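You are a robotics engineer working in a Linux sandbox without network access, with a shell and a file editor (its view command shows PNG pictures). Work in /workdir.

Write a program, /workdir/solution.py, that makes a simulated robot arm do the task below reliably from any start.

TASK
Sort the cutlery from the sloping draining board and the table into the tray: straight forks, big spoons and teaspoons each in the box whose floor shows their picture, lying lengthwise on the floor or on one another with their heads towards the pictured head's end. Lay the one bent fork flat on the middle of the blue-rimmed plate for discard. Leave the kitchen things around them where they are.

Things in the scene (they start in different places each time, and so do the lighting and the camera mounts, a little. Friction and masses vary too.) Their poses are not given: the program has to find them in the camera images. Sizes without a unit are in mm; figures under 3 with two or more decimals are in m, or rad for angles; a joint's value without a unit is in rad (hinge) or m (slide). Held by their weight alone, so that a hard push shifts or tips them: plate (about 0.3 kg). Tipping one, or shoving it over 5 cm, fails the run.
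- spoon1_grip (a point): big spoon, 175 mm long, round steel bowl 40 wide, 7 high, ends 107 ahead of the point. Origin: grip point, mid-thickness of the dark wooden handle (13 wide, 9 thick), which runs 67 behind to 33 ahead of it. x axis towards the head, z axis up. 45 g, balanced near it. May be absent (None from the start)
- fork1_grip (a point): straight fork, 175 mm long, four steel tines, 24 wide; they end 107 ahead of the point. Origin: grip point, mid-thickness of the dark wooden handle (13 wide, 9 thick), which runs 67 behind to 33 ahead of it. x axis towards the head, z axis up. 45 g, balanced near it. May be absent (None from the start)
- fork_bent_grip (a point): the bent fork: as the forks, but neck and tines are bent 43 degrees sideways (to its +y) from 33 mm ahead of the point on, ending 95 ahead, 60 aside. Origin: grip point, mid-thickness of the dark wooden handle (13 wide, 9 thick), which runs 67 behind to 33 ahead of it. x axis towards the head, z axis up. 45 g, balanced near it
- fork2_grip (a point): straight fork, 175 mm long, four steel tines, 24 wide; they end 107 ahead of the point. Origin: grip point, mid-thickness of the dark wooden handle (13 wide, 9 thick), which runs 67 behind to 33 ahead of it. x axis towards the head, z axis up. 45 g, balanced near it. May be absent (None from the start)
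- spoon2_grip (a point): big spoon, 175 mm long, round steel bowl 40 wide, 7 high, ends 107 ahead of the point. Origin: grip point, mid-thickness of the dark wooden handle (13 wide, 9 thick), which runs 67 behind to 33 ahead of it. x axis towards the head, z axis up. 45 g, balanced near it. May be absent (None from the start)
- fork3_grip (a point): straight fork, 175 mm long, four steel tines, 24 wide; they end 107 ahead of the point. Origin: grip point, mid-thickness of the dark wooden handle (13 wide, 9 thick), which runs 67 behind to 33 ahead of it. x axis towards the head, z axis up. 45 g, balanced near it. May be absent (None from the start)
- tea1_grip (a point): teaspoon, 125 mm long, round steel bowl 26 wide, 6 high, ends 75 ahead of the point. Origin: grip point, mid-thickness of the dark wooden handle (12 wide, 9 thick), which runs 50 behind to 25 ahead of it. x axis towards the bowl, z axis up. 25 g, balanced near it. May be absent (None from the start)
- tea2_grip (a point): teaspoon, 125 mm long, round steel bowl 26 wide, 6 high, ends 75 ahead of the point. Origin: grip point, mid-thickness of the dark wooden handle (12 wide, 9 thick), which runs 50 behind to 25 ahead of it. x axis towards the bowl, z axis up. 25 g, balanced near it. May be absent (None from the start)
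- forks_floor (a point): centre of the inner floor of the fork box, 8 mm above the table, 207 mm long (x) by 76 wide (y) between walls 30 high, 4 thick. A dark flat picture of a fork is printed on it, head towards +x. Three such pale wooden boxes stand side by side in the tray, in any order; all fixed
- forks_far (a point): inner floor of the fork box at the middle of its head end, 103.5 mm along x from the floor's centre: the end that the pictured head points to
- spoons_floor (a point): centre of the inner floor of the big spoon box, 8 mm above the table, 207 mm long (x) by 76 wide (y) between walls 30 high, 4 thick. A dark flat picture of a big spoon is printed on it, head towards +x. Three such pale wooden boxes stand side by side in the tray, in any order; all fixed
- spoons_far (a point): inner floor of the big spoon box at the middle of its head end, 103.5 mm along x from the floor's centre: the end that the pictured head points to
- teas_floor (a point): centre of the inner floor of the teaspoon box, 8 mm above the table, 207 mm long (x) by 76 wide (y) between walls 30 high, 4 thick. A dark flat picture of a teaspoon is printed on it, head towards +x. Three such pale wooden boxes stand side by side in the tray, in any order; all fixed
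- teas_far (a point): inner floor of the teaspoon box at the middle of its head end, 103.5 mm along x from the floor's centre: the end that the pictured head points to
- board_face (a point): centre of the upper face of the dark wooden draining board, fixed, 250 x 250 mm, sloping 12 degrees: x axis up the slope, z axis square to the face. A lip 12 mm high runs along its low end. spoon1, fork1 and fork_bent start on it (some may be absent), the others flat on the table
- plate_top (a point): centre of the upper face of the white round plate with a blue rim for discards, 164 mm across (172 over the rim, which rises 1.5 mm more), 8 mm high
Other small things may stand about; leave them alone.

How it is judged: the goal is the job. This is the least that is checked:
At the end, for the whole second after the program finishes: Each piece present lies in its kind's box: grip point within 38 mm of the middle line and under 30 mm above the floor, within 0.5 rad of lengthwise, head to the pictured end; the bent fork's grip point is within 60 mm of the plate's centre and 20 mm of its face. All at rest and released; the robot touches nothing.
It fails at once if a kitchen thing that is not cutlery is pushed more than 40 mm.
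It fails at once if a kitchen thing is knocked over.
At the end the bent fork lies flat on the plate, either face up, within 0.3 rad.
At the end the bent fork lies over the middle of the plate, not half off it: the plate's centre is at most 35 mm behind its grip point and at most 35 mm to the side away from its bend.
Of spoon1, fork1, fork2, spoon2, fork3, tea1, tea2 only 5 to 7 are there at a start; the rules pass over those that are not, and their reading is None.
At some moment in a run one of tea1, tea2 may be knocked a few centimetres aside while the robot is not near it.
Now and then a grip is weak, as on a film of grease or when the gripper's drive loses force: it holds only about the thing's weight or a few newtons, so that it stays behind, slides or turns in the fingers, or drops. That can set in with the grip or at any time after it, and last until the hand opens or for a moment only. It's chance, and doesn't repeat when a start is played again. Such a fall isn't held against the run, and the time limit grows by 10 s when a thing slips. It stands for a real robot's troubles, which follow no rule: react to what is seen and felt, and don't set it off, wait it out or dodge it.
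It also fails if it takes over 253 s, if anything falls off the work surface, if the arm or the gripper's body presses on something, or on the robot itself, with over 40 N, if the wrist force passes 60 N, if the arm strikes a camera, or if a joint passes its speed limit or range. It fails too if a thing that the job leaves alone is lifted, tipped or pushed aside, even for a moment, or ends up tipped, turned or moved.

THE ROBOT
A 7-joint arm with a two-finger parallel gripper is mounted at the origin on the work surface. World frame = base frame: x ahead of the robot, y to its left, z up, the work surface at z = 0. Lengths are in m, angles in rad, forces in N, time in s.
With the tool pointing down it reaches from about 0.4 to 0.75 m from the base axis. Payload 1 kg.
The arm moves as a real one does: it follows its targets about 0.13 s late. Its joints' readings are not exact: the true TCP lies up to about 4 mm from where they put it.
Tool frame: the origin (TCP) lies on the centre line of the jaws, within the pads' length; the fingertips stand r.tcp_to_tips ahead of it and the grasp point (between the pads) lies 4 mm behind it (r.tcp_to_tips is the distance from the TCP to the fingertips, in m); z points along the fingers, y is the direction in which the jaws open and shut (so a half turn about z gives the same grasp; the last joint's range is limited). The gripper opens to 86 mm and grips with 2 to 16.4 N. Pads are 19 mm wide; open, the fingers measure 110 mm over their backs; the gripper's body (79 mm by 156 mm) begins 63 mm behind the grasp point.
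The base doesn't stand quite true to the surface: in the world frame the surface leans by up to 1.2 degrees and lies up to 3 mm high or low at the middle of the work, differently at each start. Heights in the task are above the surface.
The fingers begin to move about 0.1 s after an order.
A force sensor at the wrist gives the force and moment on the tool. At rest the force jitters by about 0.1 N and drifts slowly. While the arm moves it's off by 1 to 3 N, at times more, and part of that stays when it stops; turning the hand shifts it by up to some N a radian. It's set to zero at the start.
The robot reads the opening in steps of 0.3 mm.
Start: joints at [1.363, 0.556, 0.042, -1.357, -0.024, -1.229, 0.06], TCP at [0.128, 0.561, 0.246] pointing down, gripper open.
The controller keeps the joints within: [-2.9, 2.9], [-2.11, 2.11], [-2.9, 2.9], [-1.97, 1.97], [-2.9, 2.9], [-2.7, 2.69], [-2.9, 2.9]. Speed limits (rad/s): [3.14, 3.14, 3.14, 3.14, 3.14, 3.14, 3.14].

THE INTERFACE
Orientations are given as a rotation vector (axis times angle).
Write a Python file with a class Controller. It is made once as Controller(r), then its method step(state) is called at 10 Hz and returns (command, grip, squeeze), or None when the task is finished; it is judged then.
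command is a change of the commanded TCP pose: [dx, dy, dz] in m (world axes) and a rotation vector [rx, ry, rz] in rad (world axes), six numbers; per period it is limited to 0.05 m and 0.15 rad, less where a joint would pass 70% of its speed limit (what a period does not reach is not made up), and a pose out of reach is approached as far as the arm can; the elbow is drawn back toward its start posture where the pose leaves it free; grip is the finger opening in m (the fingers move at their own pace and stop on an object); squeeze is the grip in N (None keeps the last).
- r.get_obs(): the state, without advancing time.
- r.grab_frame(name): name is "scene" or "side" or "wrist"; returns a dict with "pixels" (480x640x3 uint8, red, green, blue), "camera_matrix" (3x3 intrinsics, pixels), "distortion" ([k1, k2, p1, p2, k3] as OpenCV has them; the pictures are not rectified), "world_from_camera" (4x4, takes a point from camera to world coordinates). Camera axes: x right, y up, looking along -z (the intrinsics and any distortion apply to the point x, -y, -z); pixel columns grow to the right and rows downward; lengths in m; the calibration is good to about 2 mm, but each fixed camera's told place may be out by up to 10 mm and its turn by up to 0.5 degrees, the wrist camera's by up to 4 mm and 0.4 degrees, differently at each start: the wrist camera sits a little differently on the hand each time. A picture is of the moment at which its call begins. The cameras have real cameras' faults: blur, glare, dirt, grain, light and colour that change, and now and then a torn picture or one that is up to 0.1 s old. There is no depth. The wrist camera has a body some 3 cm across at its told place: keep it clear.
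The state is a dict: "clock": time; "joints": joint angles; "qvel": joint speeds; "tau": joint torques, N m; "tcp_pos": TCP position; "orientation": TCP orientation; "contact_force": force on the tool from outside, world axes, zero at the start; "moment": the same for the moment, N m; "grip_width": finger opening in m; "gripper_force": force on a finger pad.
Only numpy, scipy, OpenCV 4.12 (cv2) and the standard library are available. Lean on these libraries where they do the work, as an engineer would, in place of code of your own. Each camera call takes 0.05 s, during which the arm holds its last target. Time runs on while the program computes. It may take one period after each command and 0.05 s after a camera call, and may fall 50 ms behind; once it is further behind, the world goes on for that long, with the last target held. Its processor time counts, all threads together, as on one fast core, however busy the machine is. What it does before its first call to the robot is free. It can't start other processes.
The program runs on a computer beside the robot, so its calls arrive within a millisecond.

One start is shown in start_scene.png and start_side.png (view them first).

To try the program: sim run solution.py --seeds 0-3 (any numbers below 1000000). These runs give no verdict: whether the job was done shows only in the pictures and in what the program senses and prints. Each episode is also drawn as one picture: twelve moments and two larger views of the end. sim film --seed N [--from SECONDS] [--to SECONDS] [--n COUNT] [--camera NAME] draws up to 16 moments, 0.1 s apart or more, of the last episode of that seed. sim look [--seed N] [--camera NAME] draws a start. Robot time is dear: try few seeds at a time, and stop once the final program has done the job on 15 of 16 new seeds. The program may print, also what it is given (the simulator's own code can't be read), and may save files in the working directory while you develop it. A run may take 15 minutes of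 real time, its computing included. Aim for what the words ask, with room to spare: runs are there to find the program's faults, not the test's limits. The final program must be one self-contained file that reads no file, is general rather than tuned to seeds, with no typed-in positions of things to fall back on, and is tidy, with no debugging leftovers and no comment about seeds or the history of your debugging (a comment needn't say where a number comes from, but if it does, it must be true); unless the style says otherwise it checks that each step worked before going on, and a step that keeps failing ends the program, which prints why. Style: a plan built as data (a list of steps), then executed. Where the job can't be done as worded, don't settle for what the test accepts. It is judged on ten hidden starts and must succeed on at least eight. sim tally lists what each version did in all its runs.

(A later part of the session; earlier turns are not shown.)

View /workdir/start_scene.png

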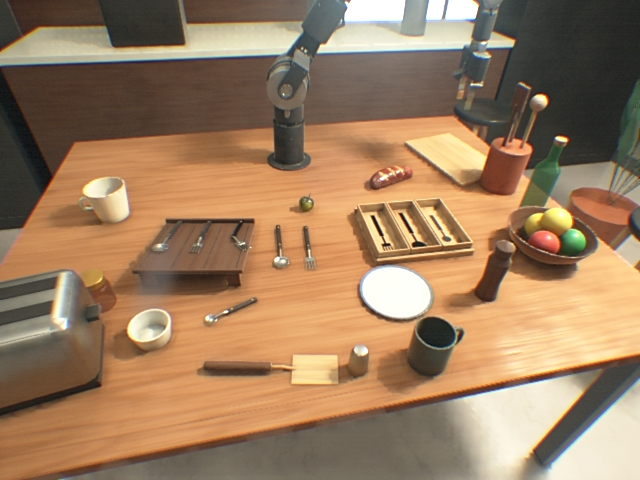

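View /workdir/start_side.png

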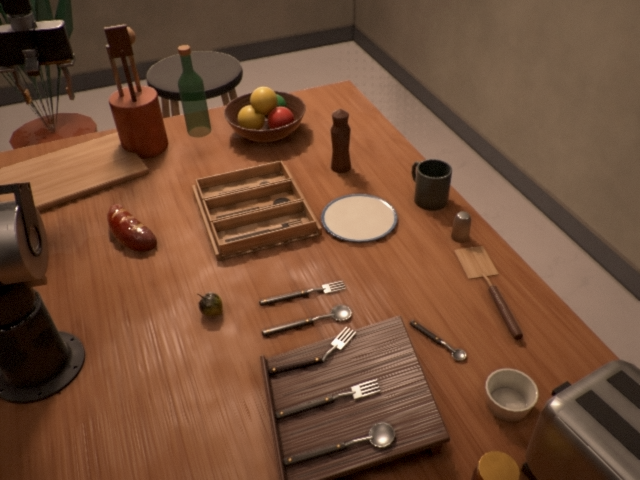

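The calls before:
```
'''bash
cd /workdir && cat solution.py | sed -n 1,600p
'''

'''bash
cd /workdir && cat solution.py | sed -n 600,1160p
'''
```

```text
"""Sort cutlery into its tray and lay the bent fork on the discard plate.

Everything is found with the wrist camera, by fitting outlines of the known shapes to its
pictures; the last millimetres of height are found by touch. The job is a list of steps,
drawn up from a survey of the table. Each step checks its result, and when one fails the
list is drawn up again from what the camera then shows.

A pose is (x, y, z, yaw, pitch) in the world frame, pitch positive with its x axis rising.
Lengths are in m, except for outlines, which are drawn in mm.
"""
from collections import Counter, namedtuple
from dataclasses import dataclass
from itertools import permutations, product

import cv2
import numpy as np
from scipy.optimize import differential_evolution
from scipy.spatial.distance import cdist
from scipy.spatial.transform import Rotation

MM = 1e-3
HALF_THICKNESS = 4.5 * MM       # of a handle


# ------------------------------------------------------------------ poses

def wrap(angle):
    return (angle + np.pi) % (2 * np.pi) - np.pi


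def axes(pose):
    """Rotation matrix of a pose, or a stack of them for a stack of poses."""
    return Rotation.from_euler("ZY", pose[..., 3:] * [1, -1]).as_matrix()


def shifted(pose, ahead=0.0, left=0.0, up=0.0):
    """The pose moved along its own axes."""
    return np.r_[pose[:3] + axes(pose) @ [ahead, left, up], pose[3:]]


def level(pose, height):
    """The level pose at a given height above the same spot."""
    return np.r_[pose[:2], height, pose[3], 0]


def turned_round(pose):
    return np.r_[pose[:3], pose[3] + np.pi, -pose[4]]


def local(pose, points):
    """World points in the frame of a pose."""
    return (points[..., :3] - pose[:3]) @ axes(pose)


def world(pose, points):
    """Points (x, y) of a pose's own plane in the world frame."""
    return pose[:3] + np.asarray(points) @ axes(pose)[:, :2].T


def distance(a, b):
    """Horizontal distance between two poses or points."""
    return np.hypot(*(a[:2] - b[:2]))


def azimuth(pose):
    return np.arctan2(pose[1], pose[0])


# ------------------------------------------------------------------ outlines
# A probe is a pair of points, one just inside a shape's edge and one just outside. A cue is
# an image in which the inside should be lower than the outside. There is one cue each for
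# bare steel, dark handles, darkness, printed pictures and the draining board.

STEEL, WOOD, SHADE, INK, BOARD = range(5)


class Outline:
    """A flat shape, given as parts of (probes, cue); the first two are fitted.

    Rivets, given by their x, count in favour of those two when both show.
    """

    def __init__(self, *parts, rivets=()):
        self.count = len(parts)
        parts += tuple((ring(x, 4, 0.5, 8), INK) for x in rivets)
        owner = np.repeat(np.arange(len(parts)), [len(probes) for probes, _ in parts])
        points = np.vstack([probes for probes, _ in parts]).reshape(-1, 2) * MM
        height = np.repeat(owner >= self.count, 2) * HALF_THICKNESS
        self.points = np.float32(np.c_[points, height, np.ones(len(points))].T)
        self.parts = np.eye(len(parts), dtype=np.float32)[owner]
        self.cues = np.array([cue for _, cue in parts])[owner]


def edge(start, end, step, gap=1.5):
    """Probes along a straight edge that has the shape to its left."""
    start, end = np.array(start, float), np.array(end, float)
    length = np.linalg.norm(end - start)
    count = round(length / step)
    points = start + np.outer((np.arange(count) + 0.5) / count, end - start)
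    inward = (end - start)[::-1] * [-1, 1] * gap / length
    return np.stack([points + inward, points - inward], 1)


def sides(rear, front, width, step, gap=1.5):
    half = width / 2
    return np.vstack([edge((rear, -half), (front, -half), step, gap),
                      edge((front, half), (rear, half), step, gap)])


def ring(centre, inside, outside, count, skip=0.0):
    """Probes round a circle, leaving out `skip` rad either side of its rear point."""
    angles = np.linspace(skip - np.pi, np.pi - skip, count)
    spokes = np.c_[np.cos(angles), np.sin(angles)]
    return np.stack([spokes * inside, spokes * outside], 1) + [centre, 0]


def handle(rear, front, width):
    shoulders = [[(front - 2, y), (front + 2, 1.2 * y)] for y in (-4.5, -4.5, 4.5, 4.5)]
    return np.vstack([sides(rear + 2, front - 2, width, 7), edge((rear, 4), (rear, -4), 1.4),
                      shoulders])


def fork_head():
    tines = (-10.5, -3.5, 3.5, 10.5)
    gaps = [[(x, y), (x, y + side)] for y in tines for side in (-3.5, 3.5) for x in (85, 93, 101)]
    tips = [[(105, y), (109.5, y)] for y in tines]
    return np.vstack([sides(37, 63, 5.5, 5, 2), sides(66, 78, 24, 3), gaps, tips,
                      edge((65, 11), (65, 4), 2), edge((65, -4), (65, -11), 2)])


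def spoon_head(neck, centre, radius):
    return np.vstack([sides(neck + 4, centre - radius - 2, 5.5, 5, 2),
                      ring(centre, radius - 1.8, radius + 1.5, 36, 0.35)])


def steel_spots(neck, centre, spread):
    """Points well inside the steel: three on the neck and five on the head."""
    return np.array([(neck + x, 0) for x in (10, 15, 20)]
                    + [(centre + x * spread, y * spread)
                       for x, y in ((0, 0), (1, 1), (1, -1), (-1, 1), (-1, -1))])


def bent(points, degrees):
    turn = Rotation.from_euler("z", degrees, degrees=True).as_matrix()[:2, :2]
    return (points - [33, 0]) @ turn.T + [33, 0]


def loosened(probes):
    """Half the probes, with their outer points further off, for a coarse search."""
    inside, outside = probes[::2, 0], probes[::2, 1]
    return np.stack([inside, outside + 0.7 * (outside - inside)], 1)


class Shape:
    """One way a kind of cutlery looks from above, with its grip point at the origin.

    Without spots of steel it is the printed picture of that kind.
    """

    def __init__(self, kind, grip, head, steel=None):
        printed = steel is None
        self.kind = kind
        self.body = np.vstack([grip, head])[:, 0] * MM
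        self.patches = [probes.mean(1) * MM for probes in (grip, head)]
        self.rear, self.tip = self.body[:, 0].min(), self.body[:, 0].max()
        self.middle = (self.rear + self.tip) / 2
        self.shoulder = grip[:, 0, 0].max() * MM + 2 * MM       # where the neck begins
        self.rivets = np.array([self.rear + 10.5 * MM, self.shoulder - 12 * MM])
        parts = [(grip, INK), (head, INK)] if printed else [(grip, WOOD), (head, STEEL)]
        self.rough = Outline(*[(loosened(probes), cue) for probes, cue in parts])
        if printed:
            self.outline = Outline(*parts)
        else:                   # unlike a picture or a shadow, its head outshines its handle
            wood = np.c_[np.linspace(-30, 5, 8), np.zeros(8)]
            self.outline = Outline(*parts, (np.stack([wood, steel], 1), SHADE),
                                   rivets=self.rivets / MM)


def board_outline(gap):
    """The sides and the high end of the draining board."""
    return Outline((sides(-115, 120, 250, 8, gap), BOARD),
                   (edge((128, -120), (128, 120), 8, gap), BOARD))


BENT = "bent fork"
FORK = ("fork", handle(-67, 33, 13), fork_head(), steel_spots(33, 72, 4))
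STRAIGHT = [FORK,
            ("spoon", handle(-67, 33, 13), spoon_head(33, 87.5, 20), steel_spots(33, 87.5, 7)),
            ("teaspoon", handle(-50, 25, 12), spoon_head(25, 62, 13), steel_spots(25, 62, 4))]
PICTURES = [Shape(*parts[:3]) for parts in STRAIGHT]
CUTLERY = [Shape(*parts) for parts in STRAIGHT] + [
    Shape(BENT, FORK[1], bent(FORK[2], degrees), bent(FORK[3], degrees))
    for degrees in (43, -43)]                   # face up and face down
PLATE = Outline((ring(0, 82, 88, 60), STEEL), (ring(0, 81, 75, 60), SHADE))
RIVET = Outline((ring(0, 4, 1, 12), STEEL), (ring(0, 4, 1, 12), SHADE))     # brass in dark wood


@dataclass(eq=False)
class Piece:
    shape: Shape
    pose: np.ndarray
    score: float
    view: "View"                # the one it was seen in

    @property
    def kind(self):
        return self.shape.kind

    @property
    def evidence(self):
        """The score weighed by size, since a teaspoon half fits inside any larger piece."""
        return self.score * (0.8 if self.kind == "teaspoon" else 1)

    @property
    def middle(self):
        """Pose at the middle of its length."""
        return shifted(self.pose, self.shape.middle)

    def overlaps(self, other):
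        """Whether this sighting claims much of the same patch of its view as another."""
        mine, theirs = (self.view.pixels_of(world(p.pose, p.shape.body)) for p in (self, other))
        gaps = cdist(mine, theirs).min(1) * self.view.pixel_size(self.pose)
        return np.mean(gaps < (6 if other.view is self.view else 9) * MM) > 0.45


# ------------------------------------------------------------------ vision

SEEN = 0.5                      # least score of a fit that is taken seriously
CLEAR = 0.7                     # least score that is trusted among heaped cutlery
MID_HEIGHT = 0.025              # at which the search for a piece of unknown height starts


def grid(*ranges):
    return np.array(list(product(*ranges)))


# Changes (ahead, left, up, yaw, pitch) that are tried from a bar, and from a pose known roughly.
FROM_BAR = grid(np.arange(-44, 41, 4) * MM, [-2 * MM, 2 * MM], [-0.02, 0.005, 0.03],
                [-0.04, 0, 0.04], [0])
FROM_HINT = grid(np.arange(-15, 16, 3) * MM, np.arange(-6, 7, 3) * MM, [-0.012, 0, 0.012],
                 [-0.05, 0, 0.05], [-0.2, 0, 0.2])


class View:
    """One undistorted wrist picture as cue images, NaN where the fingers hide the scene."""

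    def __init__(self, pixels, frame, state):
        matrix, camera = frame["camera_matrix"], frame["world_from_camera"]
        self.eye, self.focal_length = camera[:3, 3], matrix[0, 0]
        self.projection = matrix @ np.diag([1, -1, -1]) @ np.linalg.inv(camera)[:3]
        image = cv2.undistort(pixels, matrix, frame["distortion"]).astype(np.float32)
        red, green, blue = cv2.split(cv2.GaussianBlur(image, (0, 0), 0.8))
        warmth, light = np.log((red + 60) / (blue + 60)), np.log(green + 20)
        too_dark_for_steel = np.maximum(cv2.blur(light, (101, 101)) - 0.5 - light, 0)
        self.cues = cv2.merge([10 * warmth + 6 * too_dark_for_steel,
                               10 * warmth + 2 * np.log(red + 60),
                               4 * light,
                               3 * warmth + 3 * light,
                               12 * (light - np.log(blue + 20))])
        self.printed = np.zeros(red.shape, np.uint8)
        hidden = np.ones(red.shape, np.uint8)
        hidden[5:-5, 5:-5] = 0
        tool = Rotation.from_rotvec(state["orientation"])
        for side in (-1, 1):
            corners = [(x * MM, side * (state["grip_width"] / 2 + y * MM), z * MM)
                       for x in (-12, 12) for y, z in ((-2, 10), (10, 10), (-2, -40), (18, -40))]
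            self._fill(hidden, tool.apply(corners) + state["tcp_pos"])
        self.cues[hidden > 0] = np.nan

    def pixels_of(self, points):
        return cv2.perspectiveTransform(points[None], self.projection)[0]

    def pixel_size(self, pose):
        return np.linalg.norm(pose[:3] - self.eye) / self.focal_length

    def covers(self, pose):
        """Whether a point lies well inside the picture."""
        rows, columns = self.printed.shape
        column, row = self.pixels_of(pose[None, :3])[0]
        return 0.1 * columns < column < 0.9 * columns and 0.1 * rows < row < 0.9 * rows

    def _fill(self, mask, points):
        return cv2.fillConvexPoly(mask, cv2.convexHull(np.int32(self.pixels_of(points))), 1)

    def allow_for(self, plate, pictures):
        """Adapt to the two backgrounds that are as colourless as cutlery.

        On the plate the cues are sharpened; the pictures are noted for `contrast`.
        """
        for picture in pictures:
            for patch in picture.shape.patches:
                self._fill(self.printed, world(picture.pose, patch))
        rim = world(plate, ring(0, 78, 78, 40)[:, 0] * MM)
        face = (self._fill(np.zeros_like(self.printed), rim) > 0) & np.isfinite(self.cues[..., 0])
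        if face.any():
            cues = self.cues[face]
            plain = np.median(cues, 0)
            grey, shade = (cues - plain)[:, [STEEL, SHADE]].T
            self.cues[face, STEEL] = plain[STEEL] + 2 + 4 * grey + np.clip(shade, -1.5, 0)
            self.cues[face, WOOD] = plain[WOOD] + 2 + shade

    def contrast(self, outline, frames):
        """Per placement (n, 4, 4) and probe: -1 to 1, high on a true edge, NaN if unseen."""
        uvw = np.float32(self.projection @ frames) @ outline.points
        u, v = uvw[:, 0] / uvw[:, 2], uvw[:, 1] / uvw[:, 2]
        seen = cv2.remap(self.cues, u, v, cv2.INTER_LINEAR, borderValue=[np.nan] * 4)
        inside = np.arange(0, seen.shape[1], 2)
        contrast = np.tanh(seen[:, inside + 1, outline.cues] - seen[:, inside, outline.cues])
        on_picture = cv2.remap(self.printed, u[:, 1::2], v[:, 1::2], cv2.INTER_NEAREST) > 0
        excused = on_picture & (outline.cues == WOOD)       # a handle shows no edge against one
        return np.where(excused, np.maximum(contrast, 0.5), contrast)

    def from_above(self, cue, height, pixel):
        """A cue image laid out on a level plane, and the map from its pixels to x, y."""
        to_image = self.projection @ [[1, 0, 0], [0, 1, 0], [0, 0, height], [0, 0, 1]]
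        rows, columns = self.cues.shape[:2]
        corners = np.float32([[(0, 0), (columns, 0), (columns, rows), (0, rows)]])
        (x, y), radius = cv2.minEnclosingCircle(
            cv2.perspectiveTransform(corners, np.linalg.inv(to_image)))
        to_plane = np.array([[pixel, 0, x - radius], [0, pixel, y - radius], [0, 0, 1]])
        size = int(2 * radius / pixel)
        image = cv2.warpPerspective(self.cues[..., cue], to_image @ to_plane, (size, size),
                                    flags=cv2.INTER_LINEAR | cv2.WARP_INVERSE_MAP,
                                    borderValue=np.nan)
        return image, to_plane[:2]


def part_scores(views, outline, poses, enough=0.8):
    """Mean contrast of each part; a part of which less than `enough` shows is marked down."""
    poses = np.atleast_2d(poses)
    frames = np.tile(np.eye(4), (len(poses), 1, 1))
    frames[:, :3, :3], frames[:, :3, 3] = axes(poses), poses[:, :3]
    contrast = np.stack([view.contrast(outline, frames) for view in views])
    seen = np.isfinite(contrast)
    total = np.where(seen, contrast, 0).sum(0) @ outline.parts
    count = np.float32(seen.sum(0)) @ outline.parts
    scores = total / np.maximum(count, enough * len(views) * outline.parts.sum(0))
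    scores, rivets = np.hsplit(scores, [outline.count])
    if rivets.size:
        scores[:, :2] += np.outer(np.maximum(rivets.min(1), 0) ** 2, [0.4, 0.2])
    return scores


def varied(view, pose, changes):
    """The pose changed by (ahead, left, up, yaw, pitch), up being along the line of sight."""
    sight = view.eye - pose[:3]
    basis = np.eye(5)
    basis[:3, :3] = np.vstack([axes(pose).T[:2], sight / sight[2]])
    return pose + changes @ basis


def fit(views, outline, pose, spread, rounds=25, enough=0.8):
    """The best pose within `spread` of a guess, and the score of its weakest part."""
    def cost(changes):
        poses = varied(views[0], pose, changes.T * spread)
        return -part_scores(views, outline, poses, enough)[:, :2].mean(1)

    best = differential_evolution(cost, [(-1, 1)] * 5, x0=np.zeros(5), popsize=12, maxiter=rounds,
                                  tol=0, mutation=(0.4, 0.8), recombination=0.9, polish=False,
                                  rng=0, vectorized=True, updating="deferred")
    pose = varied(views[0], pose, best.x * spread)
    return pose, part_scores(views, outline, pose, enough).min()


def handle_candidates(view, cue):
    """Poses of the bars in a view that might be handles, clearest first."""
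    image, to_plane = view.from_above(cue, MID_HEIGHT, 2 * MM)
    size = len(image)
    peaks = []
    for degrees in range(0, 180, 5):
        turn = cv2.getRotationMatrix2D((size / 2, size / 2), degrees, 1)
        turned = cv2.warpAffine(image, turn, (size, size), borderValue=np.nan)
        flank = np.minimum(np.roll(turned, 5, 0), np.roll(turned, -5, 0))
        bar = cv2.blur(cv2.patchNaNs(np.tanh((flank - turned) / 2), 0), (35, 5))
        back = to_plane @ np.vstack([cv2.invertAffineTransform(turn), [0, 0, 1]])
        tops = (bar > 0.15) & (bar == cv2.dilate(bar, np.ones((7, 35), np.uint8)))
        peaks += [(bar[row, column], *(back @ [column, row, 1]), np.radians(degrees))
                  for row, column in np.argwhere(tops)]
    bars = []
    for _, x, y, yaw in sorted(peaks, reverse=True)[:150]:
        along = np.exp(-1j * yaw) * np.array([bar[0] - x + 1j * (bar[1] - y) for bar in bars])
        alike = np.array([abs(np.sin(bar[3] - yaw)) < 0.5 for bar in bars], bool)
        if not np.any(alike & (abs(along.real) < 0.045) & (abs(along.imag) < 0.012)):
            bars.append(np.array([x, y, MID_HEIGHT, yaw, 0]))
    return bars[:10]


def identify(view, poses, shapes):
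    """The piece that fits best near any of the poses, if any does."""
    guesses = []
    for shape, batch in product(shapes, poses):
        scores = part_scores([view], shape.rough, batch).mean(1)
        guesses.append(Piece(shape, batch[scores.argmax()], scores.max(), view))
    guesses.sort(key=lambda guess: -guess.evidence)
    pieces = [Piece(guess.shape, *fit([view], guess.shape.outline, guess.pose,
                                      [8 * MM, 4 * MM, 0.025, 0.06, 0.3], rounds=16), view)
              for guess in guesses[:3] if guess.evidence > max(0.36, guesses[0].evidence - 0.12)]
    return max(pieces, key=lambda piece: piece.evidence, default=None)


def distinct(pieces):
    """Of sightings that overlap, only the best."""
    kept = []
    for piece in sorted(pieces, key=lambda piece: -piece.evidence):
        if not any(piece.overlaps(other) for other in kept):
            kept.append(piece)
    return kept


def detect(view, shapes=CUTLERY, near=None, hints=(), leaning=False):
    """The pieces in one view, or only those near a pose; their heights are rough.

    Hints are poses at which to try as well, for handles that do not stand out as bars.
    With `leaning`, the search takes in pieces propped up on something.
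    """
    changes = np.vstack([FROM_BAR + [0, 0, 0, 0, pitch]
                         for pitch in ((-0.28, 0, 0.28) if leaning else (0,))])
    tries = [[varied(view, end, changes) for end in (bar, turned_round(bar))]
             for bar in handle_candidates(view, shapes[0].outline.cues[0])
             if near is None or distance(bar, near) < 0.14]
    tries += [[varied(view, hint, FROM_HINT)] for hint in hints]
    pieces = [identify(view, poses, shapes) for poses in tries]
    return distinct([piece for piece in pieces if piece and piece.score > SEEN - 0.1])


def likely_poses_in(view, box, shape):
    """The poses at which a shape fits best in a box, each way round: flat, and leaning out."""
    across, turns = np.arange(-36, 37, 4) * MM, np.arange(-0.4, 0.41, 0.05)
    flat = grid(np.arange(-40, 41, 5) * MM, across, [8 * MM], turns, [0])
    leaning = grid(np.arange(15, 81, 5) * MM, across, [0.024], turns, [0.24])
    for end, changes in product((box, turned_round(box)), (flat, leaning)):
        poses = varied(view, shifted(end, -shape.middle), changes)
        scores = part_scores([view], shape.rough, poses).mean(1)
        if scores.max() > SEEN:
            yield poses[scores.argmax()]


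def triangulated(views, piece):
    """A piece seen in the first view, with its height and slope fixed by the others."""
    sweep = grid(np.arange(-12, 13, 4) * MM, [0], np.arange(-48, 49, 4) * MM, [-0.02, 0, 0.02],
                 np.arange(-0.4, 0.41, 0.1))
    poses = varied(views[0], piece.pose, sweep)
    pose = poses[part_scores(views, piece.shape.rough, poses).mean(1).argmax()]
    for spread in ([8 * MM, 4 * MM, 0.012, 0.06, 0.2], [3 * MM, 2 * MM, 5 * MM, 0.03, 0.08]):
        pose, score = fit(views, piece.shape.outline, pose, spread, rounds=18)
    return Piece(piece.shape, pose, score, views[0])


def find_plate(views, height):
    """Pose of the plate's face and the score of the fit, from its blue rim."""
    pixel = 3 * MM
    rim = cv2.circle(np.zeros((63, 63), np.float32), (31, 31), round(82 * MM / pixel), 1, 2)
    best = []
    for view in views:
        image, to_plane = view.from_above(STEEL, height, pixel)
        blue = np.float32(image < np.nanmedian(image) * 0.1)
        _, votes, _, spot = cv2.minMaxLoc(cv2.filter2D(blue, -1, rim))
        centre = np.r_[to_plane @ [*spot, 1], height, 0, 0]
        best.append(fit([view], PLATE, centre, [8 * MM, 8 * MM, 0, 0, 0], rounds=12)
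                    if votes > 20 else (None, 0))
    return max(best, key=lambda found: found[1])


BOARD_HALF, BOARD_SLOPE = 0.125, np.radians(12)


def find_board(views, piece):
    """Pose of the draining board's face and the score of the fit, given a piece lying on it."""
    guess = np.r_[piece.pose[:4], BOARD_SLOPE]
    views = [view for view in views if view is piece.view or view.covers(shifted(guess, 0.05))]
    changes = grid(np.arange(-30, 81, 10) * MM, np.arange(-120, 121, 10) * MM, [0],
                   np.arange(-0.36, 0.37, 0.06), [0])
    poses = varied(piece.view, guess, changes)
    pose = poses[part_scores(views, board_outline(10), poses, 0.5).mean(1).argmax()]
    for gap, spread in ((6, [0.02, 0.02, 0.03, 0.08, 0]), (2.5, [6 * MM, 6 * MM, 0.01, 0.03, 0])):
        pose, score = fit(views, board_outline(gap), pose, spread, enough=0.5)
    return pose, score


BOX_LENGTH, BOX_WIDTH, BOX_SPACING, WALL_HEIGHT = 0.207, 0.076, 0.086, 0.030


def row_of_three(pictures):
    """The best three pictures of different kinds that lie side by side, or None."""
    def abreast(centre, other, side):
        ahead, left, _ = local(level(centre.middle, 0), other.middle)
        return (abs(ahead) < 0.02 and abs(left - side * BOX_SPACING) < 0.018
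                and abs(np.sin(centre.pose[3] - other.pose[3])) < 0.15)

    rows = [row for row in permutations(pictures, 3) if len({p.kind for p in row}) == 3
            and abreast(row[1], row[0], -1) and abreast(row[1], row[2], 1)]
    return max(rows, key=lambda row: sum(p.score for p in row), default=None)


# ------------------------------------------------------------------ arm

PERIOD = 0.1
POINTING_DOWN = np.diag([1, -1, -1])
WRIST_TURN = 2.7                # usable turn of the hand either way from the arm's own plane
SQUEEZE = 16.0
TOUCH_FORCE, BUMP_FORCE = 4.0, 15.0


class StepFailed(Exception):
    """A step's check did not pass."""


def reachable(pose):
    """The nearest pose within the arm's ring of reach and the wrist's turn."""
    radius, bearing = np.hypot(*pose[:2]), azimuth(pose)
    outer = np.sqrt(0.795 ** 2 - (pose[2] + 0.02) ** 2)
    turn = np.clip(wrap(pose[3] - bearing), -WRIST_TURN, WRIST_TURN)
    return np.r_[pose[:2] * np.clip(radius, 0.39, outer) / radius, pose[2], bearing + turn, pose[4]]


class Arm:
    """Motions and sensing. Its generators yield one command a period.

    The hand's pose is that of the TCP, with x towards the camera and z back up the fingers.
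    """

    def __init__(self, robot):
        self.robot = robot
        self.state = robot.get_obs()
        self.opening = self.state["grip_width"]
        self.holding = 0.0          # width of what is held
        self.last_held_at = None
        self._free_force = self.force
        self._adopt_measured()
        self.pose = reachable(self.measured)

    @property
    def measured(self):
        x = Rotation.from_rotvec(self.state["orientation"]).apply([1, 0, 0])
        return np.r_[self.state["tcp_pos"], np.arctan2(x[1], x[0]), np.arcsin(x[2])]

    @property
    def force(self):
        return np.array(self.state["contact_force"])

    def _adopt_measured(self):
        self._position = np.array(self.state["tcp_pos"])
        self._rotation = Rotation.from_rotvec(self.state["orientation"])

    def _command(self, pose):
        rotation = Rotation.from_matrix(axes(pose) @ POINTING_DOWN)
        change = np.r_[pose[:3] - self._position, (rotation * self._rotation.inv()).as_rotvec()]
        self.pose, self._position, self._rotation = pose, pose[:3], rotation
        yield change
        if self.holding:
            if self.state["grip_width"] < 0.4 * self.holding:
                self.holding = 0.0
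                raise StepFailed("it slipped out of the fingers")
            if abs(self.state["grip_width"] - self.holding) < 2 * MM:
                self.last_held_at = self.measured

    def wait(self, periods):
        for _ in range(periods):
            yield from self._command(self.pose)

    def move(self, goal, speed=0.55):
        """Move smoothly, swinging round the base, at no more than `speed`."""
        start, goal = self.pose, reachable(goal)
        limit = np.linalg.norm(self.force) + BUMP_FORCE
        ends = np.array([[np.hypot(*p[:2]), azimuth(p), *p[2:]] for p in (start, goal)])
        length, turn = np.linalg.norm(goal[:3] - start[:3]), np.linalg.norm(goal[3:] - start[3:])
        duration = max(1.5 * length / speed, 1.5 * turn / 1.3, np.sqrt(3 * length / speed) * 0.9)
        for t in np.linspace(0, 1, int(duration / PERIOD) + 2)[1:]:
            radius, bearing, *rest = ends[0] + (ends[1] - ends[0]) * t * t * (3 - 2 * t)
            x, y = radius * np.cos(bearing), radius * np.sin(bearing)
            yield from self._command(np.r_[x, y, rest])
            if np.linalg.norm(self.force) > limit:
                yield from self._command(reachable(self.measured))
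                raise StepFailed("the hand bumped into something")

    def settle(self):
        """Wait for rest; the next command then makes up any distance not reached."""
        yield from self.wait(2)
        for _ in range(10):
            if np.abs(self.state["qvel"]).max() < 0.03:
                break
            yield from self.wait(1)
        self._adopt_measured()

    def feel_down(self, expected, beyond):
        """Go down along the fingers until they touch.

        Returns how far above `expected` they touched, or None if they went `beyond` it.
        """
        self._free_force = self.force
        gap = local(expected, self.pose)[2]
        while gap > -beyond:
            gap -= np.clip((gap - 4 * MM) / 4, 1.5 * MM, 3.5 * MM)
            yield from self._command(shifted(expected, up=gap))
            if self._pressure() > TOUCH_FORCE:
                return local(expected, self.measured)[2]
        return None

    def _pressure(self):
        return (self.force - self._free_force) @ axes(self.pose)[:, 2]
```

```text
        return (self.force - self._free_force) @ axes(self.pose)[:, 2]

    def ease_off(self):
        """Lift the fingertips just clear; the joints stick, so this takes a larger command."""
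        contact = shifted(self.pose, up=local(self.pose, self.measured)[2])
        for rise in np.arange(5, 20, 3) * MM:
            yield from self._command(shifted(contact, up=rise))
            if self._pressure() < TOUCH_FORCE:
                break
        yield from self._command(shifted(contact, up=2.3 * MM))
        yield from self.wait(1)

    def drag(self, shift):
        """Slide the fingertips sideways by a shift (x, y), keeping a light pressure on them."""
        start, length = self.measured, np.linalg.norm(shift)
        pose = shifted(self.pose, up=2 * MM)
        for _ in range(int(length / (2 * MM)) + 10):
            rise = np.clip((self._pressure() - 8) * 0.12 * MM, -0.6 * MM, 1.5 * MM)
            pose = pose + np.r_[shift * 2 * MM / length, rise, 0, 0]
            yield from self._command(pose)
            if distance(self.measured, start) > length or np.linalg.norm(self.force) > 30:
                break

    def set_fingers(self, opening):
        """Open or close the fingers and wait until they stand still."""
        self.opening = opening
        yield from self.wait(2)
        for _ in range(10):
            before = self.state["grip_width"]
            yield from self.wait(1)
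            if abs(self.state["grip_width"] - before) < 0.5 * MM:
                break

    def look(self):
        """A view from where the hand rests; the median of three rejects torn pictures."""
        frames = [self.robot.grab_frame("wrist") for _ in range(3)]
        a, b, c = (frame["pixels"] for frame in frames)
        median = np.maximum(np.minimum(a, b), np.minimum(np.maximum(a, b), c))
        return View(median, frames[1], self.robot.get_obs())

    def look_from(self, pose):
        yield from self.move(pose)
        yield from self.settle()
        return self.look()


# ------------------------------------------------------------------ grips

SHUT, RELEASE = 2 * MM, 23 * MM
Grip = namedtuple("Grip", "ahead left opening width clash hover")


def box_walls(box):
    """Points along the inner and outer top edges of a box's walls."""
    edges = [edge(*ends, 4, 2.5) for sign in (1, -1)
             for ends in sign * np.array([[(-107, -40.5), (107, -40.5)],
                                          [(106, -42), (106, 42)]])]
    return world(shifted(box, up=WALL_HEIGHT), np.vstack(edges).reshape(-1, 2) * MM)


def choose_grip(piece, obstacles):
    """The place on a piece, and the opening, that best keep the fingers clear of obstacles.

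    A grip near the balance point is preferred, and the neck is the last resort. `clash` is
    how deeply an obstacle still intrudes, positive on the left and negative on the right;
    `hover` is a height from which the fingers can start to feel their way down.
    """
    points = local(piece.pose, obstacles)
    x, y, z = points[(points[:, 2] > -2 * MM) & (np.hypot(*points[:, :2].T) < 0.09)].T
    back = np.clip(8 * MM + 0.1 * z, 8 * MM, 13 * MM)       # the fingers thicken upwards
    reach = np.clip(11 * MM + 0.1 * z, 11 * MM, 17 * MM)
    shape = piece.shape
    places = [(ahead, 13 * MM) for ahead in np.arange(-30, 26, 5) * MM
              if shape.rear + 0.02 < ahead < shape.shoulder - 6 * MM]
    if piece.kind != BENT:
        places.append((shape.shoulder + 13 * MM, 5 * MM))
    options = []
    for (ahead, width), left, opening in product(places, np.arange(-6, 7, 2) * MM,
                                                 np.array([32, 27, 22, 18, 14]) * MM):
        slack = (opening - width) / 2 - abs(left)
        if slack < 2 * MM:
            continue
        depth = np.r_[np.where(abs(x - ahead) < reach, opening / 2 + back - abs(y - left), -1), -1]
        worst = depth.argmax()
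        clash = depth[worst] * np.sign(y[worst]) if depth[worst] > 0 else 0.0
        hover = z[np.hypot(x - ahead, y - left) < 0.045].max(initial=0.01) + 0.016
        cost = (20 * max(depth[worst] + 3 * MM, 0) + 0.4 * abs(ahead) + abs(left)
                - 2 * min(slack, 10 * MM))
        options.append((cost, Grip(ahead, left, opening, width, clash, hover)))
    return min(options)[1]


# ------------------------------------------------------------------ the job

Step = namedtuple("Step", "action piece", defaults=[None])
OPENING = [Step("survey"), Step("measure_tray"), Step("measure_plate"), Step("list_pieces"),
           Step("measure_board")]
PER_PIECE = ["locate", "make_room", "grasp", "carry", "lay", "inspect"]
CLOSING = [Step("check_table")]

# Hand positions from which the wrist camera covers the part of the table within reach.
SURVEY = ([(0.51, y, 0.33) for y in (0.32, 0.16, 0.0, -0.14, -0.28, -0.4)]
          + [(0.69, y, 0.26) for y in (-0.2, -0.02, 0.16)])
LOOK_HEIGHT = 0.22              # of the TCP above a piece, for a close look
CARRY_HEIGHT = 0.085
LANES = {"fork": (-0.012, 0.012, 0), "spoon": (-0.011, 0.011, 0), "teaspoon": (-0.013, 0.013, 0)}
BENT_CENTRE = np.array([0.014, 0.018])      # of the smallest circle round the bent fork
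MAX_FAILURES = 5                # in a row, with no piece put away in between
TIME_LIMIT, SURVEY_TIME = 253.0, 35.0


class Controller:
    def __init__(self, r):
        cv2.setNumThreads(1)
        self.arm = Arm(r)
        self.tips = r.tcp_to_tips
        self.views = []             # of the latest survey
        self.pictures = []
        self.boxes = {}             # kind: pose of the centre of its box's floor
        self.plate = None
        self.board = None
        self.todo = []              # pieces seen out of place
        self.done = []              # pieces put away
        self.owed = {}              # kind: how many were known of when one was dropped
        self.dismissed = []         # sightings that a closer look did not bear out
        self.touches = [0.0]        # how much higher than seen each grasp found the surface
        self.grip = None            # the one chosen for the piece just located
        self.dragged = False        # whether it has been dragged since the last try at a grip
        self.held = None            # the held piece's grip point in the hand's frame
        self.backwards = False      # whether its head points away from the camera
        self.failures = 0
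        self.commands = self.run()

    def step(self, state):
        self.arm.state = state
        command = next(self.commands, None)
        return None if command is None else (command, self.arm.opening, SQUEEZE)

    def say(self, text):
        print(f"{self.arm.state['clock']:6.1f} s  {text}")

    # ---- the plan and its execution

    def sorting_plan(self):
        """Steps for the pieces out of place: nearest the tray first, so none is carried over
        another, and doubtful sightings last."""
        tray = np.mean(list(self.boxes.values()), 0)
        pieces = sorted(self.todo, key=lambda piece: (
            piece.score < CLEAR and not self.in_tray(piece.pose), distance(piece.pose, tray)))
        return [Step(action, piece) for piece in pieces for action in PER_PIECE] + CLOSING

    def recovery_plan(self, step):
        if step in OPENING:
            return [Step("withdraw")] + OPENING
        if step.action in ("carry", "lay", "inspect"):
            return [Step("withdraw"), Step("search", step.piece)]
        return [Step("withdraw")] + self.sorting_plan()

    def run(self):
        """Execute the plan. A step that returns true has changed what is left to do."""
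        plan = list(OPENING)
        while plan:
            step = plan.pop(0)
            arguments = [step.piece] if step.piece else []
            try:
                if (yield from getattr(self, step.action)(*arguments)):
                    plan = self.sorting_plan()
            except StepFailed as why:
                self.failures += 1
                name = " ".join([step.action] + [piece.kind for piece in arguments])
                self.say(f"{name} failed: {why}")
                if self.failures >= MAX_FAILURES:
                    self.say(f"giving up after {self.failures} failures in a row")
                    return
                plan = [step] + plan if step.action == "withdraw" else self.recovery_plan(step)
        self.say(f"finished; put away: {dict(Counter(piece.kind for piece in self.done))}"
                 + (f"; dropped and not seen again: {self.lost}" if self.lost else ""))

    # ---- where things belong

    def in_place(self, piece, strictly=False):
        """Whether a piece lies where it should; only a triangulated one can be judged strictly."""
        if piece.kind == BENT:
            off = distance(world(piece.pose, self.bent_centre(piece)), self.plate)
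            fits, highest = off < (0.011 if strictly else 0.016), self.plate[2] + 0.018
        else:
            box = self.boxes[piece.kind]
            body = local(box, world(piece.pose, piece.shape.body))
            fits = (np.all(abs(body[:, :2]) < [BOX_LENGTH / 2 + 2 * MM, BOX_WIDTH / 2 + 3 * MM])
                    and abs(wrap(piece.pose[3] - box[3])) < 0.4)
            highest = box[2] + 0.026
        return fits and not (strictly and piece.pose[2] > highest)

    def among_sorted(self, piece):
        return self.in_tray(piece.pose) or distance(piece.pose, self.plate) < 0.09

    def convincing(self, piece):
        """Whether a close look is sure enough to act on; less will do after a drop."""
        if piece.kind in self.owed:
            return piece.score > SEEN
        return piece.score > (CLEAR if self.among_sorted(piece) else SEEN + 0.1)

    def on_board(self, piece):
        ahead, left, up = local(self.board, piece.pose)
        return max(abs(ahead), abs(left)) < BOARD_HALF and up > -0.012

    def beside_board(self, piece):
        """Whether a piece on the table lies close to the board's edge, or under it."""
        body = local(level(self.board, 0), world(piece.pose, piece.shape.body))
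        return abs(body[:, :2]).max(1).min() < BOARD_HALF + 0.02 and not self.on_board(piece)

    def fixtures_round(self, piece):
        """Points on the tray, the plate and the board that fingers going for a piece may meet."""
        points = [box_walls(box) for box in self.boxes.values()]
        points.append(world(self.plate, ring(0, 80, 86, 120).reshape(-1, 2) * MM))
        if not self.on_board(piece):
            across = np.linspace(-1, 1, 65) * (BOARD_HALF + 3 * MM)
            points.append(world(self.board, grid(across, across)))
        return points

    def in_tray(self, pose):
        return any(np.all(abs(local(box, pose)[:2]) < [BOX_LENGTH / 2, BOX_SPACING / 2])
                   for box in self.boxes.values())

    @staticmethod
    def bent_centre(piece):
        return BENT_CENTRE * [1, np.sign(piece.shape.body[:, 1].mean())]

    def destination(self, piece, attempt=0):
        """Where a piece's grip point is to rest: in a box, the lane furthest from the others."""
        if piece.kind == BENT:
            centre = np.r_[self.plate[:3], azimuth(self.plate), 0]
            return shifted(centre, *-self.bent_centre(piece), HALF_THICKNESS)
        box = self.boxes[piece.kind]
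        taken = [local(box, other.pose)[1] for other in self.done if other.kind == piece.kind]
        lanes = sorted(LANES[piece.kind],
                       key=lambda lane: -min((abs(lane - y) for y in taken), default=0))
        return shifted(box, -piece.shape.middle, lanes[attempt], HALF_THICKNESS)

    # ---- keeping track of the pieces

    def cutlery_in(self, views, near=None, hints=()):
        for view in views:
            view.allow_for(self.plate, self.pictures)
        sightings = []
        for view in views:
            tries = list(hints)
            for shape in CUTLERY:
                if shape.kind in self.lost and view.covers(self.pictures[1].pose):
                    tries += [pose for box in self.boxes.values()
                              for pose in likely_poses_in(view, box, shape)]
            sightings += detect(view, near=near, hints=tries, leaning=bool(self.lost))
        return distinct(sightings)

    def note_strays(self, sightings):
        """Add new sightings of pieces out of place to the list; true if there were any."""
        found, lost = False, self.lost
        for piece in sightings:
            unlikely = self.among_sorted(piece) and piece.kind not in lost
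            if piece.score < (CLEAR if unlikely else SEEN):
                continue
            if self.in_place(piece) or any(piece.overlaps(other) for other in self.todo):
                continue
            looks = sum(piece.overlaps(other) and piece.score < other.score + 0.15
                        for other in self.dismissed)
            if looks >= (2 if piece.kind in lost or piece.score > CLEAR else 1):
                continue
            self.say(f"{piece.kind} seen at {piece.pose[:2].round(3)}, fit {piece.score:.2f}")
            self.todo.append(piece)
            found = True
        return found

    def put_away(self, piece):
        self.done.append(piece)
        self.failures = 0

    def count(self, kind):
        return sum(piece.kind == kind for piece in self.done + self.todo)

    @property
    def lost(self):
        """The kinds of which a piece was dropped and has not been seen since."""
        return [kind for kind, owed in self.owed.items() if self.count(kind) < owed]

    # ---- steps: finding things

    def survey(self):
        arm = self.arm
        arm.opening = SHUT
        if abs(azimuth(arm.pose)) > 1:      # draw the hand in and up before the long swing
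            inward = arm.pose[:2] * 0.48 / np.hypot(*arm.pose[:2])
            yield from arm.move(np.r_[inward, 0.34, arm.pose[3] - 0.4, 0])
        yaw = 0.15 * self.failures          # a fresh angle after a failure
        stops = [np.r_[stop, yaw, 0] for stop in SURVEY]
        if distance(stops[-1], arm.pose) < distance(stops[0], arm.pose):
            stops.reverse()
        self.views = []
        for stop in stops:
            self.views.append((yield from arm.look_from(stop)))

    def close_views(self, pose, height):
        """A view from above a pose and one from beside it; the hand ends above."""
        above = shifted(level(pose, height), 0.02)
        side = np.sign(local(above, self.arm.pose)[1]) or 1
        self.arm.opening = SHUT
        beside = yield from self.arm.look_from(shifted(above, left=0.08 * side))
        return [(yield from self.arm.look_from(above)), beside]

    def measure_tray(self):
        pictures = []
        for view in self.views:
            pictures = distinct(pictures + detect(view, PICTURES))
            row = row_of_three(pictures)
            if row:
                break
        else:
            raise StepFailed("no three pictured boxes side by side are in sight")
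        centre = row[1].middle
        if np.cos(centre[3] - azimuth(centre)) < 0:
            centre = turned_round(centre)
        views = yield from self.close_views(centre, 0.27)
        pictures = detect(views[0], PICTURES, hints=[picture.pose for picture in row])
        row = row_of_three([triangulated(views, picture) for picture in pictures])
        if not row or min(picture.score for picture in row) < SEEN:
            raise StepFailed("the pictures in the tray are unclear from close by")
        floor = np.median([picture.middle[2] for picture in row])
        self.pictures = list(row)
        self.boxes = {picture.kind: level(picture.middle, floor) for picture in row}
        for kind, box in self.boxes.items():
            self.say(f"{kind} box at {box[:3].round(3)}, heading {wrap(box[3]):.2f}")

    def measure_plate(self):
        self.plate, score = find_plate(self.views, self.boxes["fork"][2])
        if score < SEEN:
            raise StepFailed("the blue-rimmed plate is not in sight")
        self.say(f"plate at {self.plate[:3].round(3)}")
        yield from self.arm.wait(1)

    def list_pieces(self):
        self.note_strays(self.cutlery_in(self.views))
        if not any(piece.kind == BENT for piece in self.todo):
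            raise StepFailed("the bent fork is not in sight")
        yield from self.arm.wait(1)

    def measure_board(self):
        bent_fork = max((p for p in self.todo if p.kind == BENT), key=lambda p: p.score)
        self.board, score = find_board(self.views, bent_fork)
        if score < 0.3:
            raise StepFailed("the edges of the draining board are unclear")
        self.say(f"board at {self.board[:3].round(3)}, heading {wrap(self.board[3]):.2f}")
        yield from self.arm.wait(1)
        return True

    def search(self, piece):
        """Look for a dropped piece: first near where it was last held, then everywhere."""
        self.owed[piece.kind] = max(self.count(piece.kind), self.owed.get(piece.kind, 0))
        self.todo.remove(piece)
        spot = 0.7 * self.arm.last_held_at + 0.3 * self.arm.measured
        views = yield from self.close_views(np.r_[spot[0] + 0.02, spot[1], 0, 0, 0], 0.3)
        if not self.note_dropped(piece.kind, self.cutlery_in(views)):
            yield from self.survey()
            self.note_dropped(piece.kind, self.cutlery_in(self.views))
        return True

    def note_dropped(self, kind, sightings):
        """List what may be a dropped piece, even if it fell into its own place."""
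        before = len(self.todo)
        self.note_strays(sightings)
        self.todo += [seen for seen in sightings if seen.kind == kind and seen.score > SEEN
                      and self.in_place(seen)
                      and not any(map(seen.overlaps, self.done + self.pictures))]
        return any(piece.kind == kind for piece in self.todo[before:])

    def check_table(self):
        if self.arm.state["clock"] > TIME_LIMIT - SURVEY_TIME:
            self.say("no time is left for a last look round")
            return False
        yield from self.survey()
        return self.note_strays(self.cutlery_in(self.views))

    # ---- steps: moving one piece

    def hand_along(self, piece):
        """A piece's pose, the way round that suits the wrist both here and at its destination."""
        ends = (piece.pose, self.destination(piece))
        forwards, backwards = (max(abs(wrap(end[3] + turn - azimuth(end))) for end in ends)
                               for turn in (0, np.pi))
        self.backwards = bool(forwards > max(WRIST_TURN, backwards))
        return turned_round(piece.pose) if self.backwards else piece.pose

    def hand_at(self, piece, ahead, left):
        """The hand's pose with its fingertips level with a piece's underside."""
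        pose = shifted(self.hand_along(piece), up=self.tips - HALF_THICKNESS)
        pose[:3] += axes(piece.pose) @ [ahead, left, 0]
        return reachable(pose)

    def locate(self, piece):
        """Measure a piece from close by, as it may have moved, and choose the grip on it."""
        for _ in range(3):
            spot = self.hand_along(piece)
            spot = shifted(spot, -0.04 * self.backwards)
            views = yield from self.close_views(spot, max(spot[2], 0) + LOOK_HEIGHT)
            sightings = self.cutlery_in(views[:1], piece.pose, [piece.pose])
            views[1].allow_for(self.plate, self.pictures)
            others = [other for other in self.todo + self.done if other is not piece]
            options = {seen: triangulated(views, seen) for seen in sightings
                       if piece.overlaps(seen)
                       or (seen.kind == piece.kind and not any(map(seen.overlaps, others)))}
            best = max(options, default=None, key=lambda seen: (
                options[seen].evidence - 2 * distance(seen.pose, piece.pose)))
            if best is None or not self.convincing(options[best]):
                self.say(f"no {piece.kind} there on a closer look")
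                self.todo.remove(piece)
                self.dismissed.append(piece)
                return True
            found = options[best]
            moved = (distance(found.pose, piece.pose) > 0.03
                     or abs(wrap(found.pose[3] - piece.pose[3])) > 0.5)
            piece.shape, piece.pose, piece.score, piece.view = (
                found.shape, found.pose, found.score, found.view)
            if not moved:
                break
        else:
            raise StepFailed("it keeps turning up somewhere else")
        if self.in_place(piece, strictly=True):
            self.say(f"{piece.kind} lies in its place")
            self.todo.remove(piece)
            self.dismissed.append(piece)
            if not any(piece.overlaps(other) for other in self.done if other.kind == piece.kind):
                self.put_away(piece)
            return True
        neighbours = [triangulated(views, seen) for seen in sightings if seen is not best
                      and seen.score > SEEN and distance(seen.middle, piece.pose) < 0.12]
        obstacles = [world(other.pose, other.shape.body) for other in neighbours
                     if other.score > CLEAR]
        self.grip = choose_grip(piece, np.vstack(obstacles + self.fixtures_round(piece)))
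        self.say(f"{piece.kind} located at {piece.pose[:3].round(3)}, fit {piece.score:.2f}")
        return False

    def make_room(self, piece):
        """If no finger fits beside the piece, press on its handle and drag it into the open."""
        if abs(self.grip.clash) < 1.5 * MM or self.dragged:
            return False
        arm, away = self.arm, -np.sign(self.grip.clash)
        ahead = min(self.grip.ahead, piece.shape.shoulder - 0.01)
        floor = self.hand_at(piece, ahead, 6 * MM * away)
        arm.opening = 0.0
        self.dragged = True
        yield from arm.move(shifted(floor, up=self.grip.hover + 0.005), speed=0.35)
        yield from arm.settle()
        gap = yield from arm.feel_down(shifted(floor, up=2 * HALF_THICKNESS), beyond=0.012)
        if gap is None or gap > 0.012:
            raise StepFailed("the fingertips did not come down on its handle")
        shift = axes(piece.pose)[:2, 1] * 0.018 * away
        yield from arm.drag(shift)
        yield from arm.move(shifted(arm.pose, up=self.grip.hover + 0.02), speed=0.2)
        piece.pose = piece.pose + np.r_[shift / 2, 0, 0, 0]
        self.say(f"dragged the {piece.kind} aside")
        return True

    def grasp(self, piece):
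        arm = self.arm
        self.dragged = False
        goal = self.hand_at(piece, self.grip.ahead, self.grip.left)
        arm.opening = self.grip.opening
        yield from arm.move(shifted(goal, up=self.grip.hover), speed=0.35)
        yield from arm.settle()
        usual = np.median(self.touches)
        propped = not self.on_board(piece) and piece.pose[2] > self.plate[2] + 0.018
        gap = yield from arm.feel_down(goal, beyond=(2 if propped else 10) * MM - usual)
        if gap is None:                 # it lies on something, with nothing under the fingers
            yield from arm.wait(2)
        else:
            yield from arm.ease_off()
            if gap - usual > (7 + 2 * self.failures) * MM:
                raise StepFailed(f"the fingers met something {gap / MM:.0f} mm too high")
            self.touches.append(gap)
        yield from arm.set_fingers(0.0)
        width, force = arm.state["grip_width"], arm.state["gripper_force"]
        if not 0.6 * self.grip.width < width < 16 * MM:
            raise StepFailed(f"the fingers closed to {width / MM:.0f} mm")
        if force < SQUEEZE / 3:
            raise StepFailed(f"the grip is only {force:.1f} N")
        arm.holding, arm.last_held_at = width, arm.measured
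        self.held = local(arm.measured, piece.pose) * [1, 0, 1]

    def hand_for(self, piece, attempt=0):
        """The hand's pose that puts the held piece at its destination."""
        goal = self.destination(piece, attempt)
        return reachable(shifted(turned_round(goal) if self.backwards else goal, *-self.held))

    def carry(self, piece):
        arm = self.arm
        height = max(CARRY_HEIGHT, arm.pose[2] + 0.05)
        if self.beside_board(piece):
            outward = (piece.pose - self.board)[:2] / distance(piece.pose, self.board)
            yield from arm.move(arm.pose + np.r_[0.04 * outward, 0.012, 0, 0], speed=0.1)
            height += 0.01
        yield from arm.move(np.r_[arm.pose[:2], height, arm.pose[3:]], speed=0.2)
        yield from arm.move(level(self.hand_for(piece), height), speed=0.4)
        yield from arm.move(shifted(self.hand_for(piece), up=WALL_HEIGHT + 0.012), speed=0.2)
        yield from arm.settle()
        if self.grip.ahead < piece.shape.rivets[1] - 0.01:
            self.check_hold(piece)

    def check_hold(self, piece):
        """Correct where the piece sits in the hand by the rivet in sight, if it is face up."""
        hand = self.arm.measured
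        rivet = -piece.shape.rivets[0] if self.backwards else piece.shape.rivets[1]
        changes = grid(np.arange(-16, 31) * MM, np.arange(-6, 7) * MM)
        poses = np.tile(hand, (len(changes), 1))
        poses[:, :3] = world(shifted(hand, *self.held + [rivet, 0, HALF_THICKNESS]), changes)
        scores = part_scores([self.arm.look()], RIVET, poses).min(1)
        if scores.max() > CLEAR:
            self.held[:2] += np.median(changes[scores >= scores.max() - 0.05], 0)

    def lay(self, piece):
        arm = self.arm
        for attempt in range(3):
            goal = self.hand_for(piece, attempt)
            yield from arm.move(shifted(goal, up=WALL_HEIGHT + 0.008), speed=0.2)
            gap = yield from arm.feel_down(goal, beyond=0.015)
            if gap is not None and gap < 0.022:     # on the floor, or on the pieces there
                break
            yield from arm.move(shifted(goal, up=WALL_HEIGHT + 0.025), speed=0.2)
        else:
            raise StepFailed("the fingers do not reach the floor")
        yield from arm.ease_off()
        arm.holding = 0.0
        yield from arm.set_fingers(RELEASE)
        if arm.state["grip_width"] < 0.016:
            raise StepFailed("the fingers did not open")
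        piece.pose = self.destination(piece, attempt)
        yield from arm.move(shifted(arm.pose, up=0.05), speed=0.2)

    def inspect(self, piece):
        """Look at a piece just laid; anything seen out of place goes on the list."""
        self.arm.opening = SHUT
        piece.view = yield from self.arm.look_from(shifted(level(piece.pose, 0.23), 0.015))
        sightings = self.cutlery_in([piece.view], piece.middle, [piece.pose])
        own = [seen for seen in sightings if seen.kind == piece.kind and self.in_place(seen)
               and distance(seen.pose, piece.pose) < 0.03]
        if not own:
            raise StepFailed("it cannot be seen in its place")
        self.todo.remove(piece)
        self.put_away(piece)
        self.say(f"{piece.kind} put away")
        return self.note_strays(sightings)

    def withdraw(self):
        """Set down whatever is in the hand and rise clear."""
        arm = self.arm
        if arm.holding and (yield from arm.feel_down(level(arm.pose, 0.015), 0.02)) is not None:
            yield from arm.ease_off()
        arm.holding = 0.0
        yield from arm.set_fingers(max(arm.opening, RELEASE))
        yield from arm.move(shifted(arm.pose, up=max(0.12 - arm.pose[2], 0)), speed=0.25)
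```

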